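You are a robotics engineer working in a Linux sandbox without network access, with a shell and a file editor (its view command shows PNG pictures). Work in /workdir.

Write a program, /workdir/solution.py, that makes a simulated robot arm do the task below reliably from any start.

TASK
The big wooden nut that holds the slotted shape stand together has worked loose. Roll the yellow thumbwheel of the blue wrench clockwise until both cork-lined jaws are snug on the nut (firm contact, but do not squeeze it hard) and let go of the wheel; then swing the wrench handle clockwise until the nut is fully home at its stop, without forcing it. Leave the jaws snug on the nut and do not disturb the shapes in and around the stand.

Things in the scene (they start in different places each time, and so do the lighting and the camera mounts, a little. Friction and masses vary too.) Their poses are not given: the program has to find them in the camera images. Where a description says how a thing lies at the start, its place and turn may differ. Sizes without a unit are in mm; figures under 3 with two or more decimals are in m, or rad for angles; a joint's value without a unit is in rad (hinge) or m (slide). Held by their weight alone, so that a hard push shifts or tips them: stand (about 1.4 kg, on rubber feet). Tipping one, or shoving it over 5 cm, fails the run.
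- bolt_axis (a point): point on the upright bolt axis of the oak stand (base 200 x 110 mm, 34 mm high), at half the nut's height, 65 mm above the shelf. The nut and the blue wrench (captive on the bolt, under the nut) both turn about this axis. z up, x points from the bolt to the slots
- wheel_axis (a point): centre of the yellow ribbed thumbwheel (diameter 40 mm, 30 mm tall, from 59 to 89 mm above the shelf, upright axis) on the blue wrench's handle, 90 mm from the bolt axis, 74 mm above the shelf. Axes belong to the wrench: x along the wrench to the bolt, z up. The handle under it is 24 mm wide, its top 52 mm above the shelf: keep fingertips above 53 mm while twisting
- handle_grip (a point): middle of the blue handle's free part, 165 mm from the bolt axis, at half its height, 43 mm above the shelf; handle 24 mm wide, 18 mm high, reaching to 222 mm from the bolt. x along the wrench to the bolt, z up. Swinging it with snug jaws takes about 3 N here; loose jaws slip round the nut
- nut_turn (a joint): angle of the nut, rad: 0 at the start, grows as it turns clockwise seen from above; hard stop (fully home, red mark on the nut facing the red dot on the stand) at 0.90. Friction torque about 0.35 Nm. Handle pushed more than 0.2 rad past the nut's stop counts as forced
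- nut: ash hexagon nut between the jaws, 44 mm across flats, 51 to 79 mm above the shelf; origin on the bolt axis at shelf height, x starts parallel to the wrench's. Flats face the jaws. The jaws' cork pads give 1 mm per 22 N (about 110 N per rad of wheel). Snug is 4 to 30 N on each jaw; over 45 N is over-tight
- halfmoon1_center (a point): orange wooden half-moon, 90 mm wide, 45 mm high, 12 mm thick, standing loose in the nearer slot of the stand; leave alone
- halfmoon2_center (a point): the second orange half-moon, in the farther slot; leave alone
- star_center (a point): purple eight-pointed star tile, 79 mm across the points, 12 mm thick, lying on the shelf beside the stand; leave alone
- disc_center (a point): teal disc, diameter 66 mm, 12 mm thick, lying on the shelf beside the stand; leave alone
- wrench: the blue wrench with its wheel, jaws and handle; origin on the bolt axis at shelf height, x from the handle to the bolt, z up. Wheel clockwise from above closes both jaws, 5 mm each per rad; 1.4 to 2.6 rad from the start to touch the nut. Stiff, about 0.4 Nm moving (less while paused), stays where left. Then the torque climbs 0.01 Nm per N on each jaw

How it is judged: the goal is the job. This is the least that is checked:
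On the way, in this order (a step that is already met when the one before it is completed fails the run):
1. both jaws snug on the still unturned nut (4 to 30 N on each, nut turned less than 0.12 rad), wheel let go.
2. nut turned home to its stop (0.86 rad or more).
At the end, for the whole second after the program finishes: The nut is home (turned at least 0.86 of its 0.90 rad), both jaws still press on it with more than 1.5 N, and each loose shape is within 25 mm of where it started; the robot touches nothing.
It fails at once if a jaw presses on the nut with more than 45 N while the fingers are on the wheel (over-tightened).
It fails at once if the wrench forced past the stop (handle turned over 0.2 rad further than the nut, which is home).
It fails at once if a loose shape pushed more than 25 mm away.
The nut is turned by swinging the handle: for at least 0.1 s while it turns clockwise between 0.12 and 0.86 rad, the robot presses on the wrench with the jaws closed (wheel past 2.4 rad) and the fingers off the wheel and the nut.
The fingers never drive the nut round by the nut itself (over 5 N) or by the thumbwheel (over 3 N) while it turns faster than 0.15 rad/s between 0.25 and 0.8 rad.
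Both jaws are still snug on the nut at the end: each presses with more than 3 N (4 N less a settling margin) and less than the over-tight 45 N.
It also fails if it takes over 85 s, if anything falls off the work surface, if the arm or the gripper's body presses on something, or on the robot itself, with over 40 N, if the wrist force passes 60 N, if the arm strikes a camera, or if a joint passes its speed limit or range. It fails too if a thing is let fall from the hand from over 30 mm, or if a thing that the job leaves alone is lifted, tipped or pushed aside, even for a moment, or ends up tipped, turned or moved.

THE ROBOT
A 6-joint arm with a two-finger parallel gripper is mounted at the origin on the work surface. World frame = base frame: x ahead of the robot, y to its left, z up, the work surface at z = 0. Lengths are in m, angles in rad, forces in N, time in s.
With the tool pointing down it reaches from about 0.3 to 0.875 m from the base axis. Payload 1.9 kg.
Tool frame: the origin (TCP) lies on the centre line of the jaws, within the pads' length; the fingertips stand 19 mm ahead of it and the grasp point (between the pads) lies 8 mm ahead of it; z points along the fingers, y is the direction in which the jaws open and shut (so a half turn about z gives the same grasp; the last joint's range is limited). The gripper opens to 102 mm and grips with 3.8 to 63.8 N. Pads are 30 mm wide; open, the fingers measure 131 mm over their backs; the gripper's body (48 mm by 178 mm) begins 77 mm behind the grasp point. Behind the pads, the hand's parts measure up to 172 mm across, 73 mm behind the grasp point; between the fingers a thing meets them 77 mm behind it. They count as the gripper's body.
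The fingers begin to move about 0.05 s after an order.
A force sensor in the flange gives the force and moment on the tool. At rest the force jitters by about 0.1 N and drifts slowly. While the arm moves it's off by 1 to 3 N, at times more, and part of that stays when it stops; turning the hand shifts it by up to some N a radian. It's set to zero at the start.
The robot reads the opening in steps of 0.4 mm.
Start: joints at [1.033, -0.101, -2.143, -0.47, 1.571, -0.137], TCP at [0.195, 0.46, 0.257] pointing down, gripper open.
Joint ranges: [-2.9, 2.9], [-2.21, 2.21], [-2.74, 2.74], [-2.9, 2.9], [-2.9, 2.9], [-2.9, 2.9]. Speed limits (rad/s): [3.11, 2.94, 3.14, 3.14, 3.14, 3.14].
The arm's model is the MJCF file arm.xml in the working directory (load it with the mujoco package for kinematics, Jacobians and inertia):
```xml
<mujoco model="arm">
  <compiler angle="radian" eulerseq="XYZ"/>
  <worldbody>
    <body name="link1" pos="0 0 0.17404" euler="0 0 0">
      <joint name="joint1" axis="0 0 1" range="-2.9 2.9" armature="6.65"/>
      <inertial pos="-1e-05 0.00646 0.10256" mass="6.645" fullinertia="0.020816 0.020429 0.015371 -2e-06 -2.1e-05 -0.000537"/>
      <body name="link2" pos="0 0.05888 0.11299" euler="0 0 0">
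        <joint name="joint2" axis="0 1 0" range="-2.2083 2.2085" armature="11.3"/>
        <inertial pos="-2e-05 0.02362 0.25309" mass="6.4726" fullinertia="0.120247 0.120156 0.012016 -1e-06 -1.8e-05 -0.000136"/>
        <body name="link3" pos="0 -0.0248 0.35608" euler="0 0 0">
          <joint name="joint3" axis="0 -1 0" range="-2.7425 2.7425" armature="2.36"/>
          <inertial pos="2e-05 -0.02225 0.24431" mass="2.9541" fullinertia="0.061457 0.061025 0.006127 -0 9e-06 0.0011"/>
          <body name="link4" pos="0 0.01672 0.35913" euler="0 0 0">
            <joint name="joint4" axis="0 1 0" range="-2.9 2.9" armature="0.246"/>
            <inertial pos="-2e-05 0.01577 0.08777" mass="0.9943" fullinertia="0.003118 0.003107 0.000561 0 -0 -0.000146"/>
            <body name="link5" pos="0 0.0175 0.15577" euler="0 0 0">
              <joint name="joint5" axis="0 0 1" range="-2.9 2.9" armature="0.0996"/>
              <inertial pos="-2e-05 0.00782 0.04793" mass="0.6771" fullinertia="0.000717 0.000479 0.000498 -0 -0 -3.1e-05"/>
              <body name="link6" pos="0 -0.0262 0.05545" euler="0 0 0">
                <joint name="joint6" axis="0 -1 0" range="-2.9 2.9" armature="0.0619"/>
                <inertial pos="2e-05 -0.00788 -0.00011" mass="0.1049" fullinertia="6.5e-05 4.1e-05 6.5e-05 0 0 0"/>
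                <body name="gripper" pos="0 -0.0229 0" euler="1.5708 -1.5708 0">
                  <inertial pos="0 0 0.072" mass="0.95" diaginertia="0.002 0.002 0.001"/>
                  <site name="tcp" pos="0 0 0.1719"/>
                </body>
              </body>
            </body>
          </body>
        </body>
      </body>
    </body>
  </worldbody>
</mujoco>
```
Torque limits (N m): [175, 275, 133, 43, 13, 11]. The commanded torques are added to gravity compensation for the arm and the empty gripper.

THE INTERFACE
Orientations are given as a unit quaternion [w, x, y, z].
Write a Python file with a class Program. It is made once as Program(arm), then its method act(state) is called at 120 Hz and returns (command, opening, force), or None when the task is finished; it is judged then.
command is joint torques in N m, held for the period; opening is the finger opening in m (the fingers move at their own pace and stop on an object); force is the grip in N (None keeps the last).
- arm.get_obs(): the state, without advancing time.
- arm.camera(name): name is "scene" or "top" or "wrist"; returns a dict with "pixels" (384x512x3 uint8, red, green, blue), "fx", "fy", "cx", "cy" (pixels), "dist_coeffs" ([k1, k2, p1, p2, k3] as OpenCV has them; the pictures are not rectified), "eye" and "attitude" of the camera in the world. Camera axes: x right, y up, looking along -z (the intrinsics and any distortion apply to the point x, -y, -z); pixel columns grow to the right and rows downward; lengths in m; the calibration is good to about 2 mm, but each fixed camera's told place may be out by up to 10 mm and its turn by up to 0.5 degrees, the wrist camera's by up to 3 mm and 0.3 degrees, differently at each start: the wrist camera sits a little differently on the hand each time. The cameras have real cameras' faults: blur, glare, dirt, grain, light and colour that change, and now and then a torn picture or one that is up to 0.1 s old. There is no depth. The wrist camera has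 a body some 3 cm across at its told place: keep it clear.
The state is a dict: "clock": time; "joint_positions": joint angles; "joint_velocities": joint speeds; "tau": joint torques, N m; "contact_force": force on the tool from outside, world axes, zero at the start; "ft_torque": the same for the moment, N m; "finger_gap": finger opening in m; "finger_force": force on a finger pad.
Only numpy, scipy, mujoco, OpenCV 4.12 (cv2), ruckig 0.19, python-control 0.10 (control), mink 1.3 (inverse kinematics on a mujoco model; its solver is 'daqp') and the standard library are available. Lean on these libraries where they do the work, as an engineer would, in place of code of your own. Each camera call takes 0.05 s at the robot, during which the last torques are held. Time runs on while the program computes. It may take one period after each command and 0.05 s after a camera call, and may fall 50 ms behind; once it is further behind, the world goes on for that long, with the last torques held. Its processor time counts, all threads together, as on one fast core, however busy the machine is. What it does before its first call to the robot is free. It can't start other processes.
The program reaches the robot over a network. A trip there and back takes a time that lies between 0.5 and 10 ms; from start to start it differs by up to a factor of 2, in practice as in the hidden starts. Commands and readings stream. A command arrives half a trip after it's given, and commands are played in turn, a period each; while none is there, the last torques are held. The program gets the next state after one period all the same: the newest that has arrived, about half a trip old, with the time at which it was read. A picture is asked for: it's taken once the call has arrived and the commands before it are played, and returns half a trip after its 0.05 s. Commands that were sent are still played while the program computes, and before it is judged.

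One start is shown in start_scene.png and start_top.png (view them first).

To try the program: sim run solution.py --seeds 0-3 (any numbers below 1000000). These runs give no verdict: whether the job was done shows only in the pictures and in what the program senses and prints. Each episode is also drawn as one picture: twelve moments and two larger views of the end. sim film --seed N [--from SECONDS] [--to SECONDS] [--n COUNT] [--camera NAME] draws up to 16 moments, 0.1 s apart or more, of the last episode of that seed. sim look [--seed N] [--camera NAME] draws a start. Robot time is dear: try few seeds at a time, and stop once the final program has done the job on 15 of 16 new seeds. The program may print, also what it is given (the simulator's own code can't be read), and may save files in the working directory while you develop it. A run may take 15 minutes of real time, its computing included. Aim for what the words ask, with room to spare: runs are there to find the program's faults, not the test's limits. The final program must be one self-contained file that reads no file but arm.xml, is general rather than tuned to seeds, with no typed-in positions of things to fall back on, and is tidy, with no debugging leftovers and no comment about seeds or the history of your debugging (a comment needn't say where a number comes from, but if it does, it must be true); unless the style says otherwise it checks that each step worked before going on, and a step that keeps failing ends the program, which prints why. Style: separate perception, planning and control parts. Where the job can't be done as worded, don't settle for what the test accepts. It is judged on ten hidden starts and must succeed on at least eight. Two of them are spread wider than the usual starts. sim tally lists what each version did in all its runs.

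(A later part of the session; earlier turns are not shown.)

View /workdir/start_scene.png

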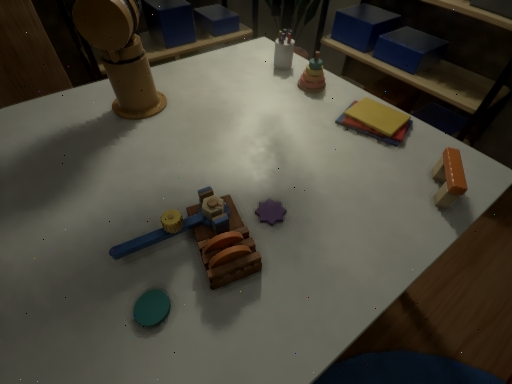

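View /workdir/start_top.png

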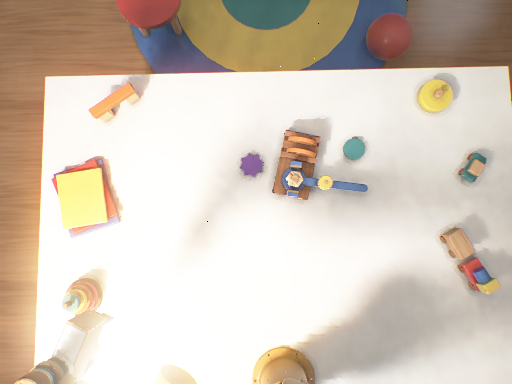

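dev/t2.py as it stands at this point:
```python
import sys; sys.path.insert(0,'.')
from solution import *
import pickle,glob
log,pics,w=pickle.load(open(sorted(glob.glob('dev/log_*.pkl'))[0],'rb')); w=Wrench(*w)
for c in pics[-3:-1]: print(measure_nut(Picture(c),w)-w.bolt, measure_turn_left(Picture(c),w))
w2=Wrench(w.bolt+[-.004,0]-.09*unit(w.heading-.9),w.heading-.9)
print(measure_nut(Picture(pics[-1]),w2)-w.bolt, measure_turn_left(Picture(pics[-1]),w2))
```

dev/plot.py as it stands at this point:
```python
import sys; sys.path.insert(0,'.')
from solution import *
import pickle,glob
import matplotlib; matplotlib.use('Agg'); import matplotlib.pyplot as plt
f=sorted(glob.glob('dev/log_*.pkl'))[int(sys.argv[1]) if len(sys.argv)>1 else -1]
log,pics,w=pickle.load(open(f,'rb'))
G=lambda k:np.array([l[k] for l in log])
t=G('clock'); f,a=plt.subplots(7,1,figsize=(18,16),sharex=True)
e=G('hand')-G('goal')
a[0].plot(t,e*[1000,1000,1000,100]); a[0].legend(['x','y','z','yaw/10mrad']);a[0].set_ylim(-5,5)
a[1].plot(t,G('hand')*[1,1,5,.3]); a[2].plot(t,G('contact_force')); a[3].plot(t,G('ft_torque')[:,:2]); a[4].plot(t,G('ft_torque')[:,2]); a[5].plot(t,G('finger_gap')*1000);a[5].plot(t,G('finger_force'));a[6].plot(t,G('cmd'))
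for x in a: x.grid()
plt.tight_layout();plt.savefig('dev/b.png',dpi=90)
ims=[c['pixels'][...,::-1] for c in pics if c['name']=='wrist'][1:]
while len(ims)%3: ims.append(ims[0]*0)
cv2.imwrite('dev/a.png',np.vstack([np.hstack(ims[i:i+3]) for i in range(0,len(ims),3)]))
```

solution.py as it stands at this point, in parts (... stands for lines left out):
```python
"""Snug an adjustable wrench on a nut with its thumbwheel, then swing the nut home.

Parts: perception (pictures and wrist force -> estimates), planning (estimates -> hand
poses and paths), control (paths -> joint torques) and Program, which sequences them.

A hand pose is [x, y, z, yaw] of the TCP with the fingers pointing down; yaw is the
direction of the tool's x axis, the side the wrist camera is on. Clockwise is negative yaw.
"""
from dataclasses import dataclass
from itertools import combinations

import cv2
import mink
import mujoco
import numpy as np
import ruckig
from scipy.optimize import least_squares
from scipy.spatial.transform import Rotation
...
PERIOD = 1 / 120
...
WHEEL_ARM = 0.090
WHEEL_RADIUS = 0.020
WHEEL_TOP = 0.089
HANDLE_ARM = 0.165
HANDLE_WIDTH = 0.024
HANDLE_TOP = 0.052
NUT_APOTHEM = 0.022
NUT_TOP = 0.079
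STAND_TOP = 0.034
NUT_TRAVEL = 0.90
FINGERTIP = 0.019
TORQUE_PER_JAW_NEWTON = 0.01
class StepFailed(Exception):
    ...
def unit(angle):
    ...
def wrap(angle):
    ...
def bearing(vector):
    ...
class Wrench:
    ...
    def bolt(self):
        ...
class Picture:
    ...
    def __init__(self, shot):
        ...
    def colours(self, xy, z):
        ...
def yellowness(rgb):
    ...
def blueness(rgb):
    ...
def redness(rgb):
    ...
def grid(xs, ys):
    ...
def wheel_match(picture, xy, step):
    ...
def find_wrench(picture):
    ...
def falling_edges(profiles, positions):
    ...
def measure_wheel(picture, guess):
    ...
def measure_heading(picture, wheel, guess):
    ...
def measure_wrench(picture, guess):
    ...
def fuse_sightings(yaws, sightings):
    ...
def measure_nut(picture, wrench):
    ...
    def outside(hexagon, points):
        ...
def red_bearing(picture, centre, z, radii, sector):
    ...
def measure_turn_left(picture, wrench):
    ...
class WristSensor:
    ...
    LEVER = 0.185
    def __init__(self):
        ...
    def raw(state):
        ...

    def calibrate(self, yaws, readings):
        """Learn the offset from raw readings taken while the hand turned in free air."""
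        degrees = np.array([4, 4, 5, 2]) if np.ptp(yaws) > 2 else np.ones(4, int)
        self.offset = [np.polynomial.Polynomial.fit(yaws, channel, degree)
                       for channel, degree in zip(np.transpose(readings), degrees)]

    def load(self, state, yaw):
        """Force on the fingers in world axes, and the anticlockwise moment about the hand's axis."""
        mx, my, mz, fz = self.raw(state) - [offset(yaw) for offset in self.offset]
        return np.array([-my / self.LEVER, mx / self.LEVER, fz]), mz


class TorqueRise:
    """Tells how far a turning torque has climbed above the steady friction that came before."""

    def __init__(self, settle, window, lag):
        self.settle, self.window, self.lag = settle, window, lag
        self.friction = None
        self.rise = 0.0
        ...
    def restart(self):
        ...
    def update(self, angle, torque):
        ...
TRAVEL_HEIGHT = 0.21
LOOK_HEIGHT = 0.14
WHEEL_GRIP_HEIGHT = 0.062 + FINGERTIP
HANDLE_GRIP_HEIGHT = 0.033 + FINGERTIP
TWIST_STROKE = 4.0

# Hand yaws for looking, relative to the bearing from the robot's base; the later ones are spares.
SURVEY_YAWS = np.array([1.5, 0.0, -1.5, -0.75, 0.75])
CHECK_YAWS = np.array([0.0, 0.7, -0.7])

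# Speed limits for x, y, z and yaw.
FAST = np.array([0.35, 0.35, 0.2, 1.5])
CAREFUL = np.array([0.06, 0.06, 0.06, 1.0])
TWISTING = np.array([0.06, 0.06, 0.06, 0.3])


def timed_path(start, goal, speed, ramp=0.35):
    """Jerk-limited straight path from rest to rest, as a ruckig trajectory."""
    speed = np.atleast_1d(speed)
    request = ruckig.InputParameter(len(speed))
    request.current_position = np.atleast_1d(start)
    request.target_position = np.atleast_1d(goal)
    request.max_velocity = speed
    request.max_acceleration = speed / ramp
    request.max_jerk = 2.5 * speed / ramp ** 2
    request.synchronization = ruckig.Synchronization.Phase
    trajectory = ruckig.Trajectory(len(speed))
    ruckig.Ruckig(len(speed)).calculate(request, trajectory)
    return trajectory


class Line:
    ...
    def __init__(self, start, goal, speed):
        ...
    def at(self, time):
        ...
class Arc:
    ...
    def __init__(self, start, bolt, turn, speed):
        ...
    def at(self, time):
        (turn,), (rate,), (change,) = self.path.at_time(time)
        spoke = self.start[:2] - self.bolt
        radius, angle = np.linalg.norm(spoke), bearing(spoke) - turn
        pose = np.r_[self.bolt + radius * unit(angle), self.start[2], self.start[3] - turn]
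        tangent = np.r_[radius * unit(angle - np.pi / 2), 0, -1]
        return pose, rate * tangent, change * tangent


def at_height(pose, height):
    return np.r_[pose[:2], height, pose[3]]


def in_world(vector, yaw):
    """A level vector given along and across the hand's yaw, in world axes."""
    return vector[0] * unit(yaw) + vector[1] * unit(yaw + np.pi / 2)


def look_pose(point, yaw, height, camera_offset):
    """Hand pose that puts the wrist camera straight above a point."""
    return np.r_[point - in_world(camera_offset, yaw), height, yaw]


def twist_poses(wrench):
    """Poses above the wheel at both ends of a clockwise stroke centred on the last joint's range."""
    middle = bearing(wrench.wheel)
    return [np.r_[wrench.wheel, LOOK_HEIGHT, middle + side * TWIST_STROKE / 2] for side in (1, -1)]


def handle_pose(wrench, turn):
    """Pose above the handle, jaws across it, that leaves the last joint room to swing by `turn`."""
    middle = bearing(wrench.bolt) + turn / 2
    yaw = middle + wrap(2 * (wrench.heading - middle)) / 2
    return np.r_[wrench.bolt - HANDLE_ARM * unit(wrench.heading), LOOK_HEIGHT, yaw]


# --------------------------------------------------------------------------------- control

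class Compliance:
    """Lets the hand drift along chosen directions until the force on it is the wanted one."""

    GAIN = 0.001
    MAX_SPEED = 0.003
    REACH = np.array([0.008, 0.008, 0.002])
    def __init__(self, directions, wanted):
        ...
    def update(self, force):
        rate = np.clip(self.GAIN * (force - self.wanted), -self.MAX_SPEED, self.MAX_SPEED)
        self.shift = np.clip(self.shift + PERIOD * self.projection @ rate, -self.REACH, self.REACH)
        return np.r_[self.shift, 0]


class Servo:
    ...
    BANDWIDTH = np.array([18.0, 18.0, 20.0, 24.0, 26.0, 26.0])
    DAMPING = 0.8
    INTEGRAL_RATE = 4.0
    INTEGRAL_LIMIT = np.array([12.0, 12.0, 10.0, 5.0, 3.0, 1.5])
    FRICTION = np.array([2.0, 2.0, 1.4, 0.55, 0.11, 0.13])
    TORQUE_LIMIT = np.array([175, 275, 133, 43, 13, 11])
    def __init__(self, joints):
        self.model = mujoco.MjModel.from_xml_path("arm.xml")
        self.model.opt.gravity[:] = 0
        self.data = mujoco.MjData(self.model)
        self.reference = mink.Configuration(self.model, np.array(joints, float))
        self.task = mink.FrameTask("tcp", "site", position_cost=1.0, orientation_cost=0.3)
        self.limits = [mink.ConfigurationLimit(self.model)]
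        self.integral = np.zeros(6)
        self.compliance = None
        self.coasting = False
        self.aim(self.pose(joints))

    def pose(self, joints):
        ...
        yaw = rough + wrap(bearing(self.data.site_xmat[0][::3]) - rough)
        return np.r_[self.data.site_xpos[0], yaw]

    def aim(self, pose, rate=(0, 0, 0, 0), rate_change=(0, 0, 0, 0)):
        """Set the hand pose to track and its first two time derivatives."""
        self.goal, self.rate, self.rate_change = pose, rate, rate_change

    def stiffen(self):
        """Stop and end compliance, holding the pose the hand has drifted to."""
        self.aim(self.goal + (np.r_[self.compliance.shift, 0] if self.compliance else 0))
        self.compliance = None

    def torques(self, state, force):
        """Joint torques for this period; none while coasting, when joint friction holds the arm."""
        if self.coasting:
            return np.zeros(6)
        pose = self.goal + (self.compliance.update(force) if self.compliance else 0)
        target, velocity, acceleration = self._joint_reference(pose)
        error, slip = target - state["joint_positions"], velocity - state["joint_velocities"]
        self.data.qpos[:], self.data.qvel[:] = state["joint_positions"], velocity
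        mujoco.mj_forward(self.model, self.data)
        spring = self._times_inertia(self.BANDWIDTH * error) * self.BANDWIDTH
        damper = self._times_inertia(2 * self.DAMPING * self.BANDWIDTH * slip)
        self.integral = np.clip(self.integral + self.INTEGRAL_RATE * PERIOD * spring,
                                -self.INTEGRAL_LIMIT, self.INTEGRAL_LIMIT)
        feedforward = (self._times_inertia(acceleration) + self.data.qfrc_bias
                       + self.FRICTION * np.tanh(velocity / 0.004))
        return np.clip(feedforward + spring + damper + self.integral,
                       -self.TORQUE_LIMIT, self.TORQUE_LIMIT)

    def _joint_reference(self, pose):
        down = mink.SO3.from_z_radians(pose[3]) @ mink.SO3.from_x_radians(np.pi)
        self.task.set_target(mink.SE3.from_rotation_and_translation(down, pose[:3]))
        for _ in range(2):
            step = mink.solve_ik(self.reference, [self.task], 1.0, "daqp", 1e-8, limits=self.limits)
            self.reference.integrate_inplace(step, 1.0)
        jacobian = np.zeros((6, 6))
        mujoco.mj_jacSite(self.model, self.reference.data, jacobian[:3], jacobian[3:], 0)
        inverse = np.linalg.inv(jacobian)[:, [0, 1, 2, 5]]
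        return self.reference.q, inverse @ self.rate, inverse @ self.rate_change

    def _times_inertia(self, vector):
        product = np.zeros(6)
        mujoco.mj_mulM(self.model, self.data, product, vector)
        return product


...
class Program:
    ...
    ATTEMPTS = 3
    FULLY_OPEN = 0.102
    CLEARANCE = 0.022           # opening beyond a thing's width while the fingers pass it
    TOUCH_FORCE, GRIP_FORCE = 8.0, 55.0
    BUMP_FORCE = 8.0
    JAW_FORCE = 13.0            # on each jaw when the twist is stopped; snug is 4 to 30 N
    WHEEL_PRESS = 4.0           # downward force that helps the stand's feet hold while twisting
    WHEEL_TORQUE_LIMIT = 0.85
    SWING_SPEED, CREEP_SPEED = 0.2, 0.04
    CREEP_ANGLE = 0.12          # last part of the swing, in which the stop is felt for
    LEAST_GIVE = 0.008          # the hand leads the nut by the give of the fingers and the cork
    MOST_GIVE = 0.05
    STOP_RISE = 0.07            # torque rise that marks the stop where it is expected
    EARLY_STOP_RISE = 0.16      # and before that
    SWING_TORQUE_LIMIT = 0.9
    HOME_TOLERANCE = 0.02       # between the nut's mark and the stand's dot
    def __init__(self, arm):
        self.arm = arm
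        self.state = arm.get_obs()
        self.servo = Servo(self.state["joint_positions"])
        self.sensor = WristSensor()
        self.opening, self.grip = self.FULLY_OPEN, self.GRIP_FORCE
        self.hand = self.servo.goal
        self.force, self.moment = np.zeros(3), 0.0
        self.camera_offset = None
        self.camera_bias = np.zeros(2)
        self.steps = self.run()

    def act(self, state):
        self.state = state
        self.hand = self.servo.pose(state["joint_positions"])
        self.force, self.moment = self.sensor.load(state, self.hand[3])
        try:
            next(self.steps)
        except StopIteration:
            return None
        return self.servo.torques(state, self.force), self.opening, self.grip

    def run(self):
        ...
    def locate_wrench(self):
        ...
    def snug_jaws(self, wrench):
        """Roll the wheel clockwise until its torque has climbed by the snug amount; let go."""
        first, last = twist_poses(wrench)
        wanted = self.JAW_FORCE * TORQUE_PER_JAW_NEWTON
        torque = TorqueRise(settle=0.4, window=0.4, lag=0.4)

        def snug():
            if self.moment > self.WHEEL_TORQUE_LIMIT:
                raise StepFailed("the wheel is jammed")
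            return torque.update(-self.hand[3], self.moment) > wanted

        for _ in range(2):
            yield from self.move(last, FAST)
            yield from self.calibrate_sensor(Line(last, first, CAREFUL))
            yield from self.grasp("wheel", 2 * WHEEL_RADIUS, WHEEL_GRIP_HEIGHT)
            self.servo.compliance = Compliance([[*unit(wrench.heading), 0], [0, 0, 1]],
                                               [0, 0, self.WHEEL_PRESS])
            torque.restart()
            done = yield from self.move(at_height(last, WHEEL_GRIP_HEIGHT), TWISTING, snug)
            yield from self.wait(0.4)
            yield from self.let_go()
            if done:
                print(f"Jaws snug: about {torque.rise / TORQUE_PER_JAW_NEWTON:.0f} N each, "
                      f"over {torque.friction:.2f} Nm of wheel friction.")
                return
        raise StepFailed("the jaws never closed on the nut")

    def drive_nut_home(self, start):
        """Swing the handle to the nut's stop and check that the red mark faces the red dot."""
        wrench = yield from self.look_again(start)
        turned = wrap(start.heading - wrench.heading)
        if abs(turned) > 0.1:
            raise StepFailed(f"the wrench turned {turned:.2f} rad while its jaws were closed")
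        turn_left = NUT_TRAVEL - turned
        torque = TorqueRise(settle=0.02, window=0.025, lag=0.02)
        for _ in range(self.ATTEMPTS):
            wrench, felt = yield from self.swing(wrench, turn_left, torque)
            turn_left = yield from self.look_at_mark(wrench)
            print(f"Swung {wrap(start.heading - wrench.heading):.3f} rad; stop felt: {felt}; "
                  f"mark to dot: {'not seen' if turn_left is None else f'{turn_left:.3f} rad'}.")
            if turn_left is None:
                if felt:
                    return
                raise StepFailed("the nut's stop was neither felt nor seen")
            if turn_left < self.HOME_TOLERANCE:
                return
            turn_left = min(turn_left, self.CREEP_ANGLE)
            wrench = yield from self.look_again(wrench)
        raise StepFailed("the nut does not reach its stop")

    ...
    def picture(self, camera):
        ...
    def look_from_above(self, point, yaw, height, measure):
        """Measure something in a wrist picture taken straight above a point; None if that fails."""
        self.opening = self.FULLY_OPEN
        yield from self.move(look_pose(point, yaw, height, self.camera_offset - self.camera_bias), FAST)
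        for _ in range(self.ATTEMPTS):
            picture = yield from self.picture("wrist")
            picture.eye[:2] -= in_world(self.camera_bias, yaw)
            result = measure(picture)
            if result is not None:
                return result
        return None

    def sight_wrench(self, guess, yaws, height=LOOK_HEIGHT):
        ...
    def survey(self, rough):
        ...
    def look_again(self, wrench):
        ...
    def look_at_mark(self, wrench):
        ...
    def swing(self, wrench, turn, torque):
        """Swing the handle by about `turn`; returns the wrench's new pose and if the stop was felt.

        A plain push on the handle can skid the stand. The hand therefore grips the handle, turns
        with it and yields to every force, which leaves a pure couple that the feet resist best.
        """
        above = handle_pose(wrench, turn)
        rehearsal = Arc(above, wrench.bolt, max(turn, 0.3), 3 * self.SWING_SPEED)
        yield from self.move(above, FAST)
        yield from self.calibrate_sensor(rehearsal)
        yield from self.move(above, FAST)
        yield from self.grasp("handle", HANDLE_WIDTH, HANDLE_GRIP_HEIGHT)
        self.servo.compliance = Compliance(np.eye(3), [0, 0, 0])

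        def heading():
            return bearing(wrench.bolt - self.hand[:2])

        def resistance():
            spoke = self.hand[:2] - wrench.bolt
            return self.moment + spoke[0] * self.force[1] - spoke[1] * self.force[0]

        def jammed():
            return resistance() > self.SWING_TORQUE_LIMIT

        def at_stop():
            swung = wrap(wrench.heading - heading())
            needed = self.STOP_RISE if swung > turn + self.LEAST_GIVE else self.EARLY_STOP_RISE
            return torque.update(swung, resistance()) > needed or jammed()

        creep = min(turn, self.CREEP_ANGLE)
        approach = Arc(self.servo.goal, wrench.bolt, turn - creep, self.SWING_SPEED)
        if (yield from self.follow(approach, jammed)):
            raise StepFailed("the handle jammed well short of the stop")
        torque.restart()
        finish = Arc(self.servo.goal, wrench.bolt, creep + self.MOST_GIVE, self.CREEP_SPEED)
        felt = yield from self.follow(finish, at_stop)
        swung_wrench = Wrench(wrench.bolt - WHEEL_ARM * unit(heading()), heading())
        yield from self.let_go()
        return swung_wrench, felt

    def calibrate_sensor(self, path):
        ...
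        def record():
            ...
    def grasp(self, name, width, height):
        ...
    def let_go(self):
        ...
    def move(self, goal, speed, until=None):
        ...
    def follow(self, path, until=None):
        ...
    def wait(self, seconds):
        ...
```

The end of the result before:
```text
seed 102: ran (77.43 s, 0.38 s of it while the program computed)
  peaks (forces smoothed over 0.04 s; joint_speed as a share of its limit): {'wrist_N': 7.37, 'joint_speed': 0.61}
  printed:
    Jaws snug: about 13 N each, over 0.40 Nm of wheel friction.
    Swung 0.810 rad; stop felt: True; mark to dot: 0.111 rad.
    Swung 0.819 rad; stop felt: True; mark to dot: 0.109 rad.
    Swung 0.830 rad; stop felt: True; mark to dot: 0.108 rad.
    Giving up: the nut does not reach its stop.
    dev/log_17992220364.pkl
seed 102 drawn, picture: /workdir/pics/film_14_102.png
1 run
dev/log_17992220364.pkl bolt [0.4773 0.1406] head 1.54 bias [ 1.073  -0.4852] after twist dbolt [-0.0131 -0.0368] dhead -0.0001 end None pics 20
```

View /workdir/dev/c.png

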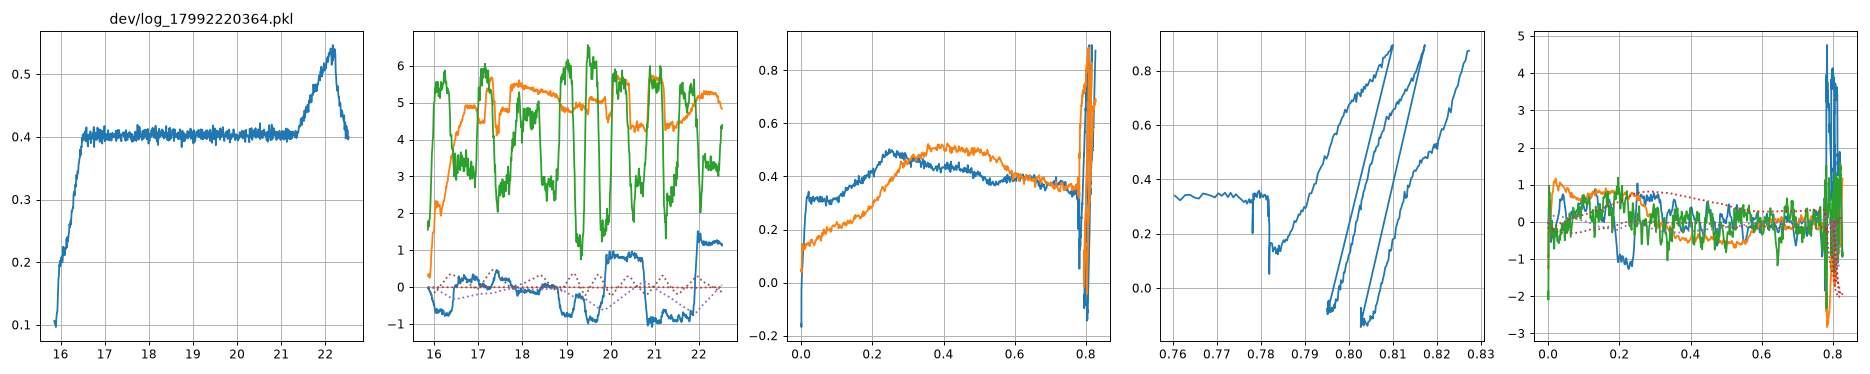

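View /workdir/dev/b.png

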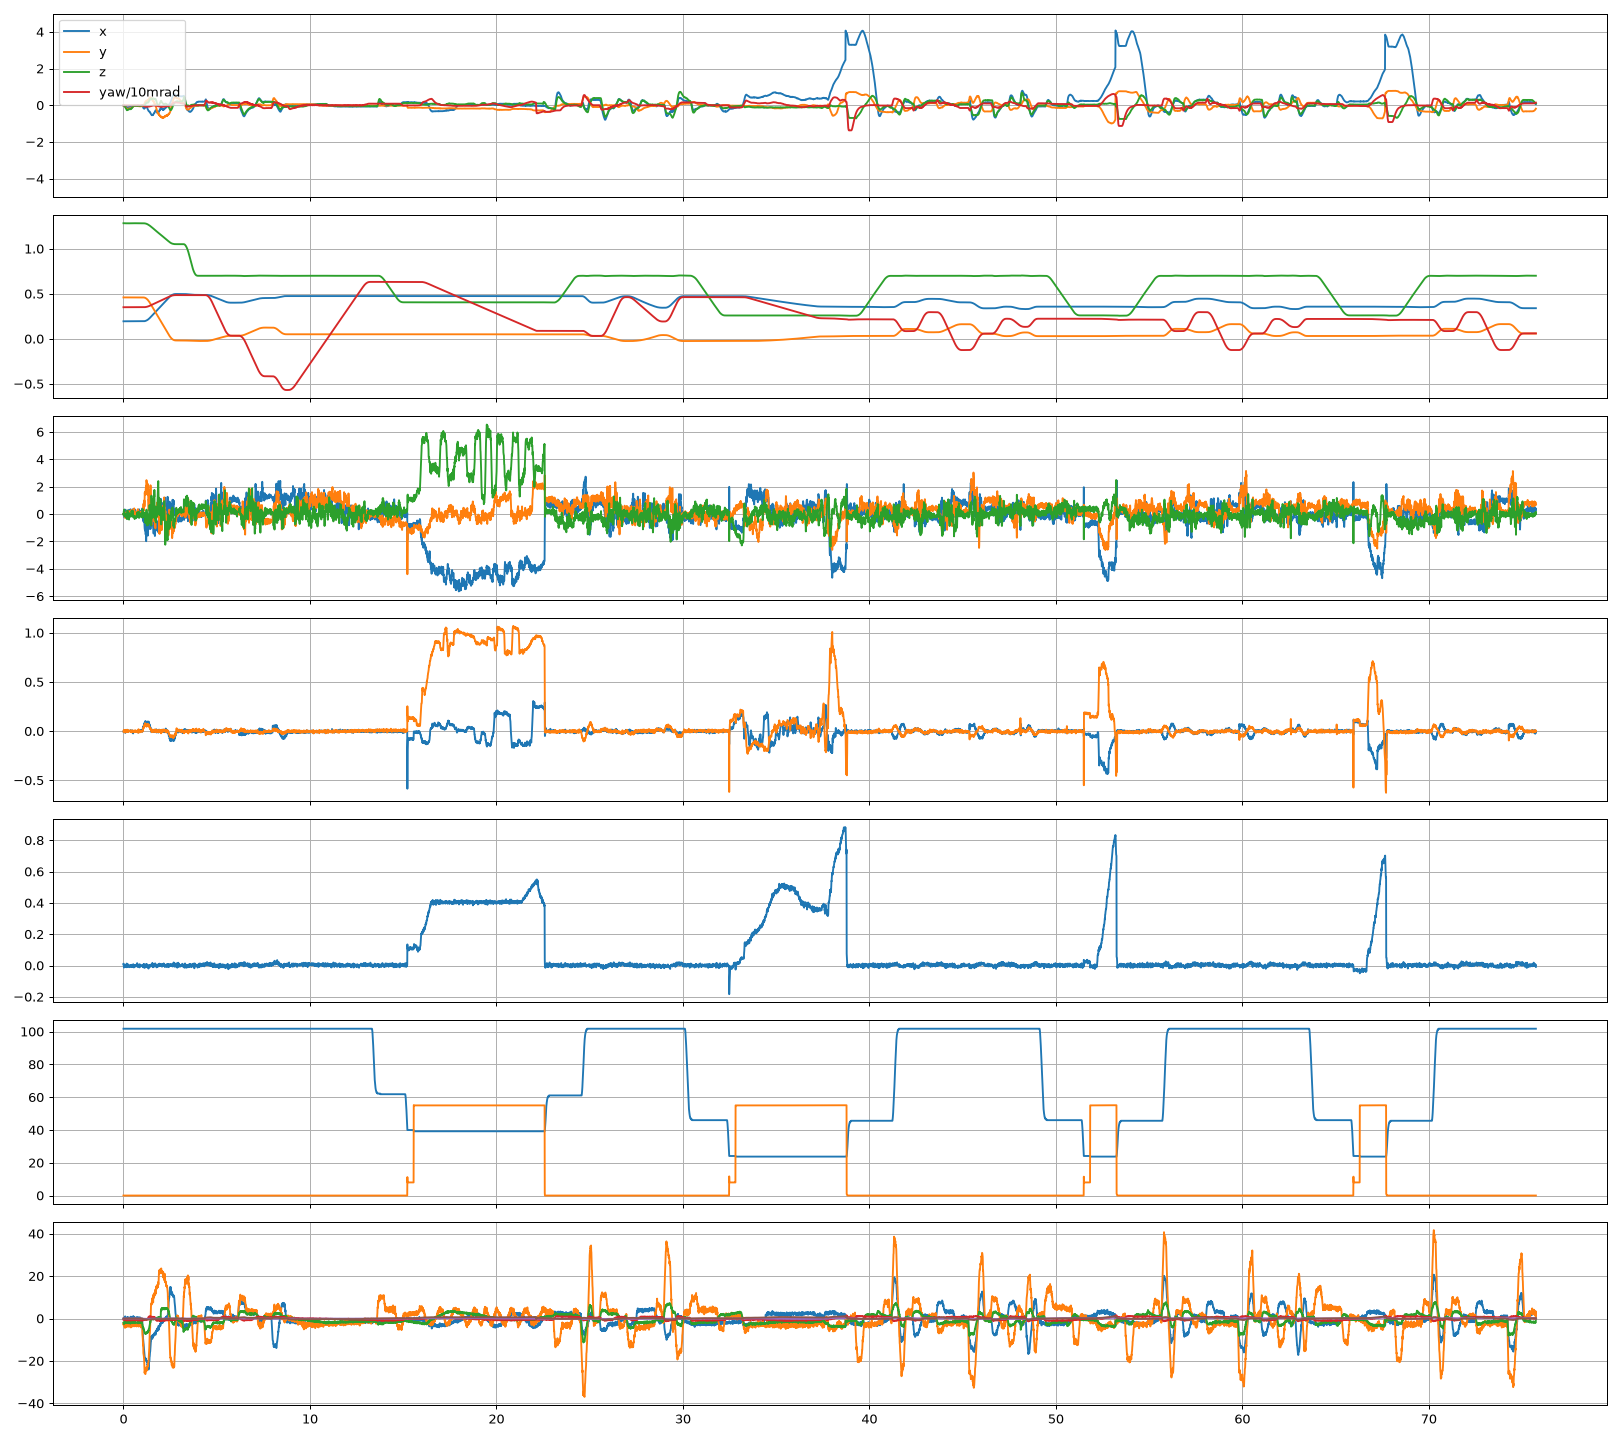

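```bash
cd /workdir; for s in $(seq 200 229); do sim look --seed $s --camera top; done | awk '{print $2}' > dev/looks.txt; cat > dev/t4.py <<'EOF'
import sys; sys.path.insert(0,'.')
from solution import *
import pickle,glob
log,pics,ev=pickle.load(open(sorted(glob.glob('dev/log_*.pkl'))[-1],'rb'))
q=np.array([l['joint_positions'] for l in log]); print(q.min(0),q.max(0))
print('scene',find_wrench(Picture(pics[2])),ev[0][2:4])
for i,f in enumerate(open('dev/looks.txt').read().split()):
    w=find_wrench(Picture(dict(pics[1],pixels=cv2.imread(f)[...,::-1])))
    if w is None: print(200+i,f,None); continue
    print(200+i,np.round(w.bolt,2),'head %.2f wheel r %.2f handle r %.2f end r %.2f'%(w.heading,np.linalg.norm(w.wheel),np.linalg.norm(w.bolt-.165*unit(w.heading)),np.linalg.norm(w.bolt-.165*unit(w.heading-.95))))
EOF
python dev/t4.py
```

```text
[-0.20197721 -0.37741553 -2.74253305 -1.45097612  1.56775118 -2.14447802] [ 1.03300744  0.41156187 -2.14340318 -0.46708067  1.57182436  1.85712276]
scene Wrench(wheel=array([0.485, 0.039]), heading=np.float64(1.4311699866353502)) (array([0.47467462, 0.05062925]), np.float64(1.541709470081764))
200 [ 0.68 -0.02] head 1.50 wheel r 0.68 handle r 0.69 end r 0.55
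201 [0.63 0.03] head 1.71 wheel r 0.65 handle r 0.67 end r 0.52
202 [ 0.59 -0.05] head 1.75 wheel r 0.62 handle r 0.66 end r 0.51
203 [ 0.68 -0.01] head 1.57 wheel r 0.69 handle r 0.71 end r 0.56
204 [0.66 0.1 ] head 1.43 wheel r 0.65 handle r 0.64 end r 0.51
205 [0.6  0.07] head 1.43 wheel r 0.59 handle r 0.59 end r 0.46
206 [0.58 0.02] head 1.50 wheel r 0.57 handle r 0.58 end r 0.44
207 [0.61 0.08] head 1.68 wheel r 0.62 handle r 0.64 end r 0.49
208 [0.71 0.21] head 1.61 wheel r 0.72 handle r 0.72 end r 0.59
209 [0.65 0.12] head 1.33 wheel r 0.63 handle r 0.61 end r 0.50
210 [0.52 0.01] head 1.78 wheel r 0.54 handle r 0.57 end r 0.42
211 [0.57 0.06] head 1.75 wheel r 0.59 handle r 0.61 end r 0.46
212 [ 0.55 -0.07] head 1.82 wheel r 0.60 handle r 0.63 end r 0.49
213 [0.68 0.13] head 1.61 wheel r 0.69 handle r 0.69 end r 0.55
214 [0.58 0.09] head 1.92 wheel r 0.61 handle r 0.64 end r 0.49
215 [ 0.52 -0.03] head 1.88 wheel r 0.56 handle r 0.60 end r 0.46
216 [0.72 0.06] head 1.64 wheel r 0.72 handle r 0.74 end r 0.59
217 [ 0.65 -0.02] head 1.71 wheel r 0.67 handle r 0.70 end r 0.55
218 [0.62 0.08] head 1.68 wheel r 0.63 handle r 0.65 end r 0.50
219 [0.66 0.11] head 1.95 wheel r 0.69 handle r 0.72 end r 0.57
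220 [ 0.63 -0.02] head 1.85 wheel r 0.66 handle r 0.70 end r 0.55
221 [0.58 0.16] head 1.68 wheel r 0.59 handle r 0.60 end r 0.46
222 [0.55 0.01] head 1.88 wheel r 0.58 handle r 0.62 end r 0.47
223 [ 0.53 -0.01] head 1.61 wheel r 0.54 handle r 0.56 end r 0.41
224 [0.55 0.02] head 1.43 wheel r 0.54 handle r 0.54 end r 0.40
225 [0.56 0.1 ] head 1.40 wheel r 0.54 handle r 0.53 end r 0.41
226 [0.67 0.19] head 1.92 wheel r 0.71 handle r 0.73 end r 0.58
227 [ 0.71 -0.05] head 1.50 wheel r 0.72 handle r 0.73 end r 0.58
228 [0.68 0.09] head 1.50 wheel r 0.67 handle r 0.67 end r 0.54
229 [0.57 0.21] head 1.54 wheel r 0.58 handle r 0.56 end r 0.45
```

```bash
cd /workdir; python - <<'EOF'
s=open('solution.py').read()
def rep(a,b):
    global s
    assert s.count(a)==1,a
    s=s.replace(a,b)
def between(a,b,new):
    global s
    i=s.index(a); j=s.index(b,i); s=s[:i]+new+s[j:]
rep('''A hand pose is [x, y, z, yaw] of the TCP with the fingers pointing down; yaw is the
direction of the tool's x axis, the side the wrist camera is on. Clockwise is negative yaw.
''','''A hand pose is [x, y, z, yaw, lean] of the TCP. Yaw is the direction of the tool's x axis, the
side the wrist camera is on; clockwise is negative. At zero lean the fingers point straight down;
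a positive lean tips the hand's body towards the yaw direction.
''')
between('    def load(self, state, yaw):','class TorqueRise','''    def load(self, state, hand):
        """Force on the fingers in world axes, and the anticlockwise couple they feel."""
        yaw, lean = hand[3:]
        mx, my, mz, fz = self.raw(state) - [offset(yaw) for offset in self.offset]
        x, y, z = -self.LEVER * np.r_[np.sin(lean) * unit(yaw), np.cos(lean)]
        fx, fy = (x * fz + my) / z, (y * fz - mx) / z
        return np.array([fx, fy, fz]), mz - (x * fy - y * fx)


''')
between('# Speed limits for','def timed_path','''# Speed limits for x, y, z, yaw and lean.
FAST = np.array([0.35, 0.35, 0.2, 1.5, 0.8])
CAREFUL = np.array([0.06, 0.06, 0.06, 1.0, 0.3])
TWISTING = np.array([0.06, 0.06, 0.06, 0.3, 0.3])


class Kinematics:
    """Hand poses from joint angles and back; inverse solutions stay inside the joint ranges."""

    def __init__(self, joints):
        self.model = mujoco.MjModel.from_xml_path("arm.xml")
        self.data = mujoco.MjData(self.model)
        self.home = np.array(joints, float)
        self.solution = mink.Configuration(self.model, self.home)
        self.task = mink.FrameTask("tcp", "site", position_cost=1.0, orientation_cost=0.3)
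        self.limits = [mink.ConfigurationLimit(self.model, min_distance_from_limits=0.025)]

    def pose(self, joints):
        """Hand pose at these joint angles, with yaw unwrapped to follow the last joint."""
        self.data.qpos[:] = joints
        mujoco.mj_kinematics(self.model, self.data)
        x_axis, rough = self.data.site_xmat[0][::3], joints[0] - joints[5]
        return np.r_[self.data.site_xpos[0], rough + wrap(bearing(x_axis) - rough), -np.arcsin(x_axis[2])]

    def joints(self, pose, iterations=2):
        """Joint angles for a pose near the previous solution."""
        attitude = mink.SO3.from_rpy_radians(np.pi, pose[4], pose[3])
        self.task.set_target(mink.SE3.from_rotation_and_translation(attitude, pose[:3]))
        for _ in range(iterations):
            step = mink.solve_ik(self.solution, [self.task], 1.0, "daqp", 1e-8, limits=self.limits)
            self.solution.integrate_inplace(step, 1.0)
        return self.solution.q

    def rate_map(self, pose):
        """Matrix from pose rates to joint speeds at the latest solution."""
        jacobian = np.zeros((6, 6))
        mujoco.mj_jacSite(self.model, self.solution.data, jacobian[:3], jacobian[3:], 0)
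        lean_axis = np.r_[0, 0, 0, unit(pose[3] + np.pi / 2), 0]
        return np.linalg.solve(jacobian, np.c_[np.eye(6)[:, [0, 1, 2, 5]], lean_axis])

    def reaches(self, pose, margin=0.1):
        """Whether the arm can take a pose with every joint this far from its limits."""
        self.solution.update(np.r_[bearing(pose), self.home[1:5], bearing(pose) - pose[3]])
        joints = self.joints(pose, iterations=8)
        return (np.abs(self.pose(joints) - pose).max() < 0.001
                and np.all(np.abs(joints) < self.model.jnt_range[:, 1] - margin))


''')
rep("self.start[2], self.start[3] - turn]","self.start[2], self.start[3] - turn, self.start[4]]")
rep("unit(angle - np.pi / 2), 0, -1]","unit(angle - np.pi / 2), 0, -1, 0]")
rep("return np.r_[pose[:2], height, pose[3]]","return np.r_[pose[:2], height, pose[3:]]")
between('def look_pose','# --------------------------------------------------------------------------------- control','''def look_pose(kinematics, point, yaw, height, camera_offset):
    """Pose with the wrist camera straight above a point, raised if the elbow needs it; or None."""
    poses = (np.r_[point - in_world(camera_offset, yaw), height + rise, yaw, 0]
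             for rise in (0.0, 0.03, 0.06, 0.09))
    return next(filter(kinematics.reaches, poses), None)


def twist_poses(kinematics, wrench):
    """Poses above the wheel at both ends of a clockwise stroke centred on the last joint's range."""
    middle = bearing(wrench.wheel)
    poses = [np.r_[wrench.wheel, LOOK_HEIGHT, middle + side * TWIST_STROKE / 2, 0] for side in (1, -1)]
    if not kinematics.reaches(at_height(poses[0], WHEEL_GRIP_HEIGHT), margin=0.03):
        raise StepFailed("the wheel is out of reach")
    return poses


def handle_pose(kinematics, wrench, turn):
    """Pose above the handle, jaws across it, from which the arm can swing it by `turn`.

    Near the robot's base the elbow would fold too far, so there the hand leans towards the bolt.
    """
    middle = bearing(wrench.bolt) + turn / 2
    yaw = middle + wrap(2 * (wrench.heading - middle)) / 2
    point = wrench.bolt - HANDLE_ARM * unit(wrench.heading)
    for lean in np.cos(yaw - wrench.heading) * np.array([0.0, 0.2, 0.35, 0.5]):
        above = np.r_[point, LOOK_HEIGHT, yaw, lean]
        arc = Arc(above, wrench.bolt, turn, 1.0)
        ends = (above, arc.at(arc.duration)[0])
        if all(kinematics.reaches(at_height(end, height))
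               for end in ends for height in (HANDLE_GRIP_HEIGHT, LOOK_HEIGHT)):
            return above
    raise StepFailed("the handle's swing is out of reach")


''')
rep("        return np.r_[self.shift, 0]\n","        return np.r_[self.shift, 0, 0]\n")
between('''        self.model = mujoco.MjModel.from_xml_path("arm.xml")
        self.model.opt.gravity''','    def stiffen','''        self.kinematics = Kinematics(joints)
        self.model = self.kinematics.model
        self.model.opt.gravity[:] = 0
        self.data = mujoco.MjData(self.model)
        self.integral = np.zeros(6)
        self.compliance = None
        self.coasting = False
        self.aim(self.kinematics.pose(joints))

    def aim(self, pose, rate=(0,) * 5, rate_change=(0,) * 5):
        """Set the hand pose to track and its first two time derivatives."""
        self.goal, self.rate, self.rate_change = pose, rate, rate_change

''')
rep("np.r_[self.compliance.shift, 0] if","np.r_[self.compliance.shift, 0, 0] if")
rep('''        target, velocity, acceleration = self._joint_reference(pose)
''','''        target = self.kinematics.joints(pose)
        rate_map = self.kinematics.rate_map(pose)
        velocity, acceleration = rate_map @ self.rate, rate_map @ self.rate_change
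''')
between('    def _joint_reference','    def _times_inertia','')
rep('''        self.servo = Servo(self.state["joint_positions"])
''','''        self.kinematics = Kinematics(self.state["joint_positions"])
        self.servo = Servo(self.state["joint_positions"])
''')
rep('self.hand = self.servo.pose(','self.hand = self.kinematics.pose(')
rep('self.sensor.load(state, self.hand[3])','self.sensor.load(state, self.hand)')
rep('twist_poses(wrench)\n','twist_poses(self.kinematics, wrench)\n')
rep('''        self.opening = self.FULLY_OPEN
        yield from self.move(look_pose(point, yaw, height, self.camera_offset - self.camera_bias), FAST)
''','''        pose = look_pose(self.kinematics, point, yaw, height, self.camera_offset - self.camera_bias)
        if pose is None:
            return None
        self.opening = self.FULLY_OPEN
        yield from self.move(pose, FAST)
''')
rep('''        above = handle_pose(wrench, turn)
        rehearsal = Arc(above, wrench.bolt, max(turn, 0.3), 3 * self.SWING_SPEED)
''','''        above = handle_pose(self.kinematics, wrench, turn + self.MOST_GIVE)
        rehearsal = Arc(above, wrench.bolt, turn + self.MOST_GIVE, 3 * self.SWING_SPEED)
''')
between('''        wrench = yield from self.look_again(start)''','''            wrench, felt =''','''        torque = TorqueRise(settle=0.02, window=0.025, lag=0.02)
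        wrench = yield from self.look_again(start)
        turned = wrap(start.heading - wrench.heading)
        if abs(turned) > 0.1:
            raise StepFailed(f"the wrench turned {turned:.2f} rad while its jaws were closed")
        turn_left = NUT_TRAVEL - turned
        for attempt in range(self.ATTEMPTS):
            if attempt:
                wrench = yield from self.look_again(wrench)
''')
rep('''            turn_left = min(turn_left, self.CREEP_ANGLE)
            wrench = yield from self.look_again(wrench)
''','''            turn_left = min(turn_left, self.CREEP_ANGLE)
''')
open('solution.py','w').write(s)
EOF
sed -i 's/e\*\[1000,1000,1000,100\]/e*[1000,1000,1000,100,100]/; s/\[1,1,5,.3\]/[1,1,5,.3,1]/' dev/plot.py
cat > dev/kin.py <<'EOF'
import sys,time,itertools; sys.path.insert(0,'.')
from solution import *
np.set_printoptions(precision=2,suppress=True)
q0=np.array([1.033,-0.101,-2.143,-0.47,1.571,-0.137]); off=np.array([.0757,.0088]); K=Kinematics(q0)
for x,y,h in itertools.product([.42,.46,.52,.77],[-.12,.1,.27],[1.15,1.55,2.1]):
    b=np.array([x,y]); w=Wrench(b-.09*unit(h),h); az=bearing(w.wheel); S=Kinematics(q0); cur=S.pose(q0); qs=[]; err=[0]; vs=[]
    def fol(p):
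        global cur
        for t in np.r_[np.arange(0,p.duration,.04),p.duration]:
            cur,r,_=p.at(t); q=S.joints(cur,3); qs.append(q); err.append(abs(S.pose(q)-cur).max()); vs.append(abs(S.rate_map(cur)@r))
    mv=lambda g,s=FAST: fol(Line(cur,g,s))
    try:
        hs=[]
        def look(p,yaw,z=LOOK_HEIGHT):
            g=look_pose(K,p,yaw,z,off); hs.append(np.nan if g is None else g[2])
            if g is not None: mv(g)
        look(w.wheel,az+1.5,TRAVEL_HEIGHT)
        for a in SURVEY_YAWS[:3]: look(w.wheel,az+a)
        f,l=twist_poses(K,w); mv(l); mv(f,CAREFUL); mv(at_height(f,WHEEL_GRIP_HEIGHT)); mv(at_height(l,WHEEL_GRIP_HEIGHT)); mv(l); look(w.wheel,az)
        t=time.time(); a=handle_pose(K,w,.95); t=time.time()-t
        mv(a); fol(Arc(a,b,.95,.6)); mv(a); mv(at_height(a,HANDLE_GRIP_HEIGHT),CAREFUL); fol(Arc(cur,b,.95,.2)); mv(at_height(cur,LOOK_HEIGHT),CAREFUL); look(b,bearing(b))
        print(x,y,h,'lean %.2f'%a[4],'q3 %.2f %.2f'%(np.min(qs,0)[2],np.max(qs,0)[2]),'q6 %.2f'%np.abs(qs).max(0)[5],'err %.4f'%max(err),'v %.2f'%np.max(vs),np.array(hs),'%.0fms'%(t*1e3))
    except StepFailed as e: print(x,y,h,e,np.linalg.norm(w.wheel))
EOF
python dev/kin.py
```

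```text
0.42 -0.12 1.15 lean 0.50 q3 -2.64 -2.14 q6 2.16 err 0.0000 v 1.80 [0.21 0.14 0.2  0.14 0.2  0.17] 8ms
0.42 -0.12 1.55 lean 0.50 q3 -2.64 -2.14 q6 2.16 err 0.0000 v 1.74 [0.21 0.14 0.14 0.14 0.14 0.17] 7ms
0.42 -0.12 2.1 lean -0.00 q3 -2.64 -2.09 q6 2.14 err 0.0000 v 1.71 [0.21 0.14 0.14 0.14 0.14 0.17] 2ms
0.42 0.1 1.15 lean 0.50 q3 -2.67 -2.14 q6 2.18 err 0.0000 v 1.79 [0.21 0.14 0.23 0.17 0.23 0.2 ] 4ms
0.42 0.1 1.55 lean 0.50 q3 -2.63 -2.14 q6 2.16 err 0.0000 v 1.80 [0.21 0.14 0.2  0.14 0.2  0.2 ] 7ms
0.42 0.1 2.1 lean 0.50 q3 -2.62 -2.14 q6 2.20 err 0.0000 v 1.73 [0.21 0.14 0.14 0.14 0.14 0.2 ] 8ms
0.42 0.27 1.15 lean 0.20 q3 -2.67 -2.14 q6 2.16 err 0.0000 v 1.90 [0.21 0.14 0.2  0.14 0.2  0.14] 3ms
0.42 0.27 1.55 lean 0.35 q3 -2.64 -2.14 q6 2.15 err 0.0000 v 1.76 [0.21 0.14 0.14 0.14 0.14 0.14] 6ms
0.42 0.27 2.1 lean 0.20 q3 -2.61 -2.14 q6 2.14 err 0.0000 v 1.80 [0.21 0.14 0.14 0.14 0.14 0.14] 4ms
0.46 -0.12 1.15 lean 0.35 q3 -2.61 -2.14 q6 2.15 err 0.0000 v 1.73 [0.21 0.14 0.14 0.14 0.14 0.14] 6ms
0.46 -0.12 1.55 lean 0.20 q3 -2.60 -2.14 q6 2.18 err 0.0000 v 1.83 [0.21 0.14 0.14 0.14 0.14 0.14] 4ms
0.46 -0.12 2.1 lean -0.00 q3 -2.58 -1.97 q6 2.13 err 0.0000 v 1.69 [0.21 0.14 0.14 0.14 0.14 0.14] 2ms
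0.46 0.1 1.15 lean 0.35 q3 -2.63 -2.14 q6 2.16 err 0.0000 v 1.76 [0.21 0.14 0.2  0.14 0.2  0.14] 6ms
0.46 0.1 1.55 lean 0.35 q3 -2.63 -2.14 q6 2.15 err 0.0000 v 1.73 [0.21 0.14 0.14 0.14 0.14 0.14] 6ms
0.46 0.1 2.1 lean 0.00 q3 -2.64 -2.14 q6 2.30 err 0.0000 v 2.02 [0.21 0.14 0.14 0.14 0.14 0.14] 2ms
0.46 0.27 1.15 lean 0.20 q3 -2.62 -2.14 q6 2.15 err 0.0000 v 1.86 [0.21 0.14 0.14 0.14 0.14 0.14] 4ms
0.46 0.27 1.55 lean 0.20 q3 -2.57 -2.14 q6 2.14 err 0.0000 v 1.78 [0.21 0.14 0.14 0.14 0.14 0.14] 4ms
0.46 0.27 2.1 lean 0.00 q3 -2.59 -2.07 q6 2.13 err 0.0000 v 1.87 [0.21 0.14 0.14 0.14 0.14 0.14] 2ms
0.52 -0.12 1.15 lean 0.20 q3 -2.56 -2.12 q6 2.13 err 0.0000 v 1.70 [0.21 0.14 0.14 0.14 0.14 0.14] 4ms
0.52 -0.12 1.55 lean 0.00 q3 -2.53 -2.01 q6 2.17 err 0.0000 v 1.99 [0.21 0.14 0.14 0.14 0.14 0.14] 2ms
0.52 -0.12 2.1 lean -0.00 q3 -2.48 -1.78 q6 2.11 err 0.0000 v 1.67 [0.21 0.14 0.14 0.14 0.14 0.14] 2ms
0.52 0.1 1.15 lean 0.20 q3 -2.58 -2.14 q6 2.14 err 0.0000 v 1.80 [0.21 0.14 0.14 0.14 0.14 0.14] 4ms
0.52 0.1 1.55 lean 0.20 q3 -2.55 -2.14 q6 2.13 err 0.0000 v 1.70 [0.21 0.14 0.14 0.14 0.14 0.14] 4ms
0.52 0.1 2.1 lean 0.00 q3 -2.46 -1.97 q6 2.28 err 0.0000 v 1.94 [0.21 0.14 0.14 0.14 0.14 0.14] 2ms
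0.52 0.27 1.15 lean 0.00 q3 -2.56 -2.14 q6 2.13 err 0.0000 v 2.01 [0.21 0.14 0.14 0.14 0.14 0.14] 2ms
0.52 0.27 1.55 lean 0.00 q3 -2.56 -2.05 q6 2.12 err 0.0000 v 1.83 [0.21 0.14 0.14 0.14 0.14 0.14] 2ms
0.52 0.27 2.1 lean 0.00 q3 -2.42 -1.90 q6 2.11 err 0.0000 v 1.88 [0.21 0.14 0.14 0.14 0.14 0.14] 2ms
0.77 -0.12 1.15 lean 0.00 q3 -2.36 -1.29 q6 2.09 err 0.0000 v 1.67 [0.21 0.14 0.14 0.14 0.14 0.14] 2ms
0.77 -0.12 1.55 lean 0.00 q3 -2.34 -1.11 q6 2.09 err 0.0000 v 1.82 [0.21 0.14 0.14 0.14 0.14 0.14] 2ms
0.77 -0.12 2.1 lean -0.00 q3 -2.31 -0.60 q6 2.08 err 0.0000 v 1.64 [0.21 0.14 0.14 0.14 0.14 0.14] 2ms
0.77 0.1 1.15 lean 0.00 q3 -2.25 -1.41 q6 2.09 err 0.0000 v 1.77 [0.21 0.14 0.14 0.14 0.14 0.14] 2ms
0.77 0.1 1.55 lean 0.00 q3 -2.24 -1.25 q6 2.09 err 0.0000 v 1.62 [0.21 0.14 0.14 0.14 0.14 0.14] 3ms
0.77 0.1 2.1 lean 0.00 q3 -2.21 -0.90 q6 2.23 err 0.0000 v 1.78 [0.21 0.14 0.14 0.14 0.14 0.14] 3ms
0.77 0.27 1.15 lean 0.00 q3 -2.17 -1.30 q6 2.09 err 0.0000 v 1.81 [0.21 0.14 0.14 0.14 0.14 0.14] 2ms
0.77 0.27 1.55 lean 0.00 q3 -2.16 -1.15 q6 2.09 err 0.0000 v 1.70 [0.21 0.14 0.14 0.14 0.14 0.14] 2ms
0.77 0.27 2.1 lean 0.00 q3 -2.15 -0.84 q6 2.08 err 0.0000 v 1.80 [0.21 0.14 0.14 0.14 0.14 0.14] 2ms
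```

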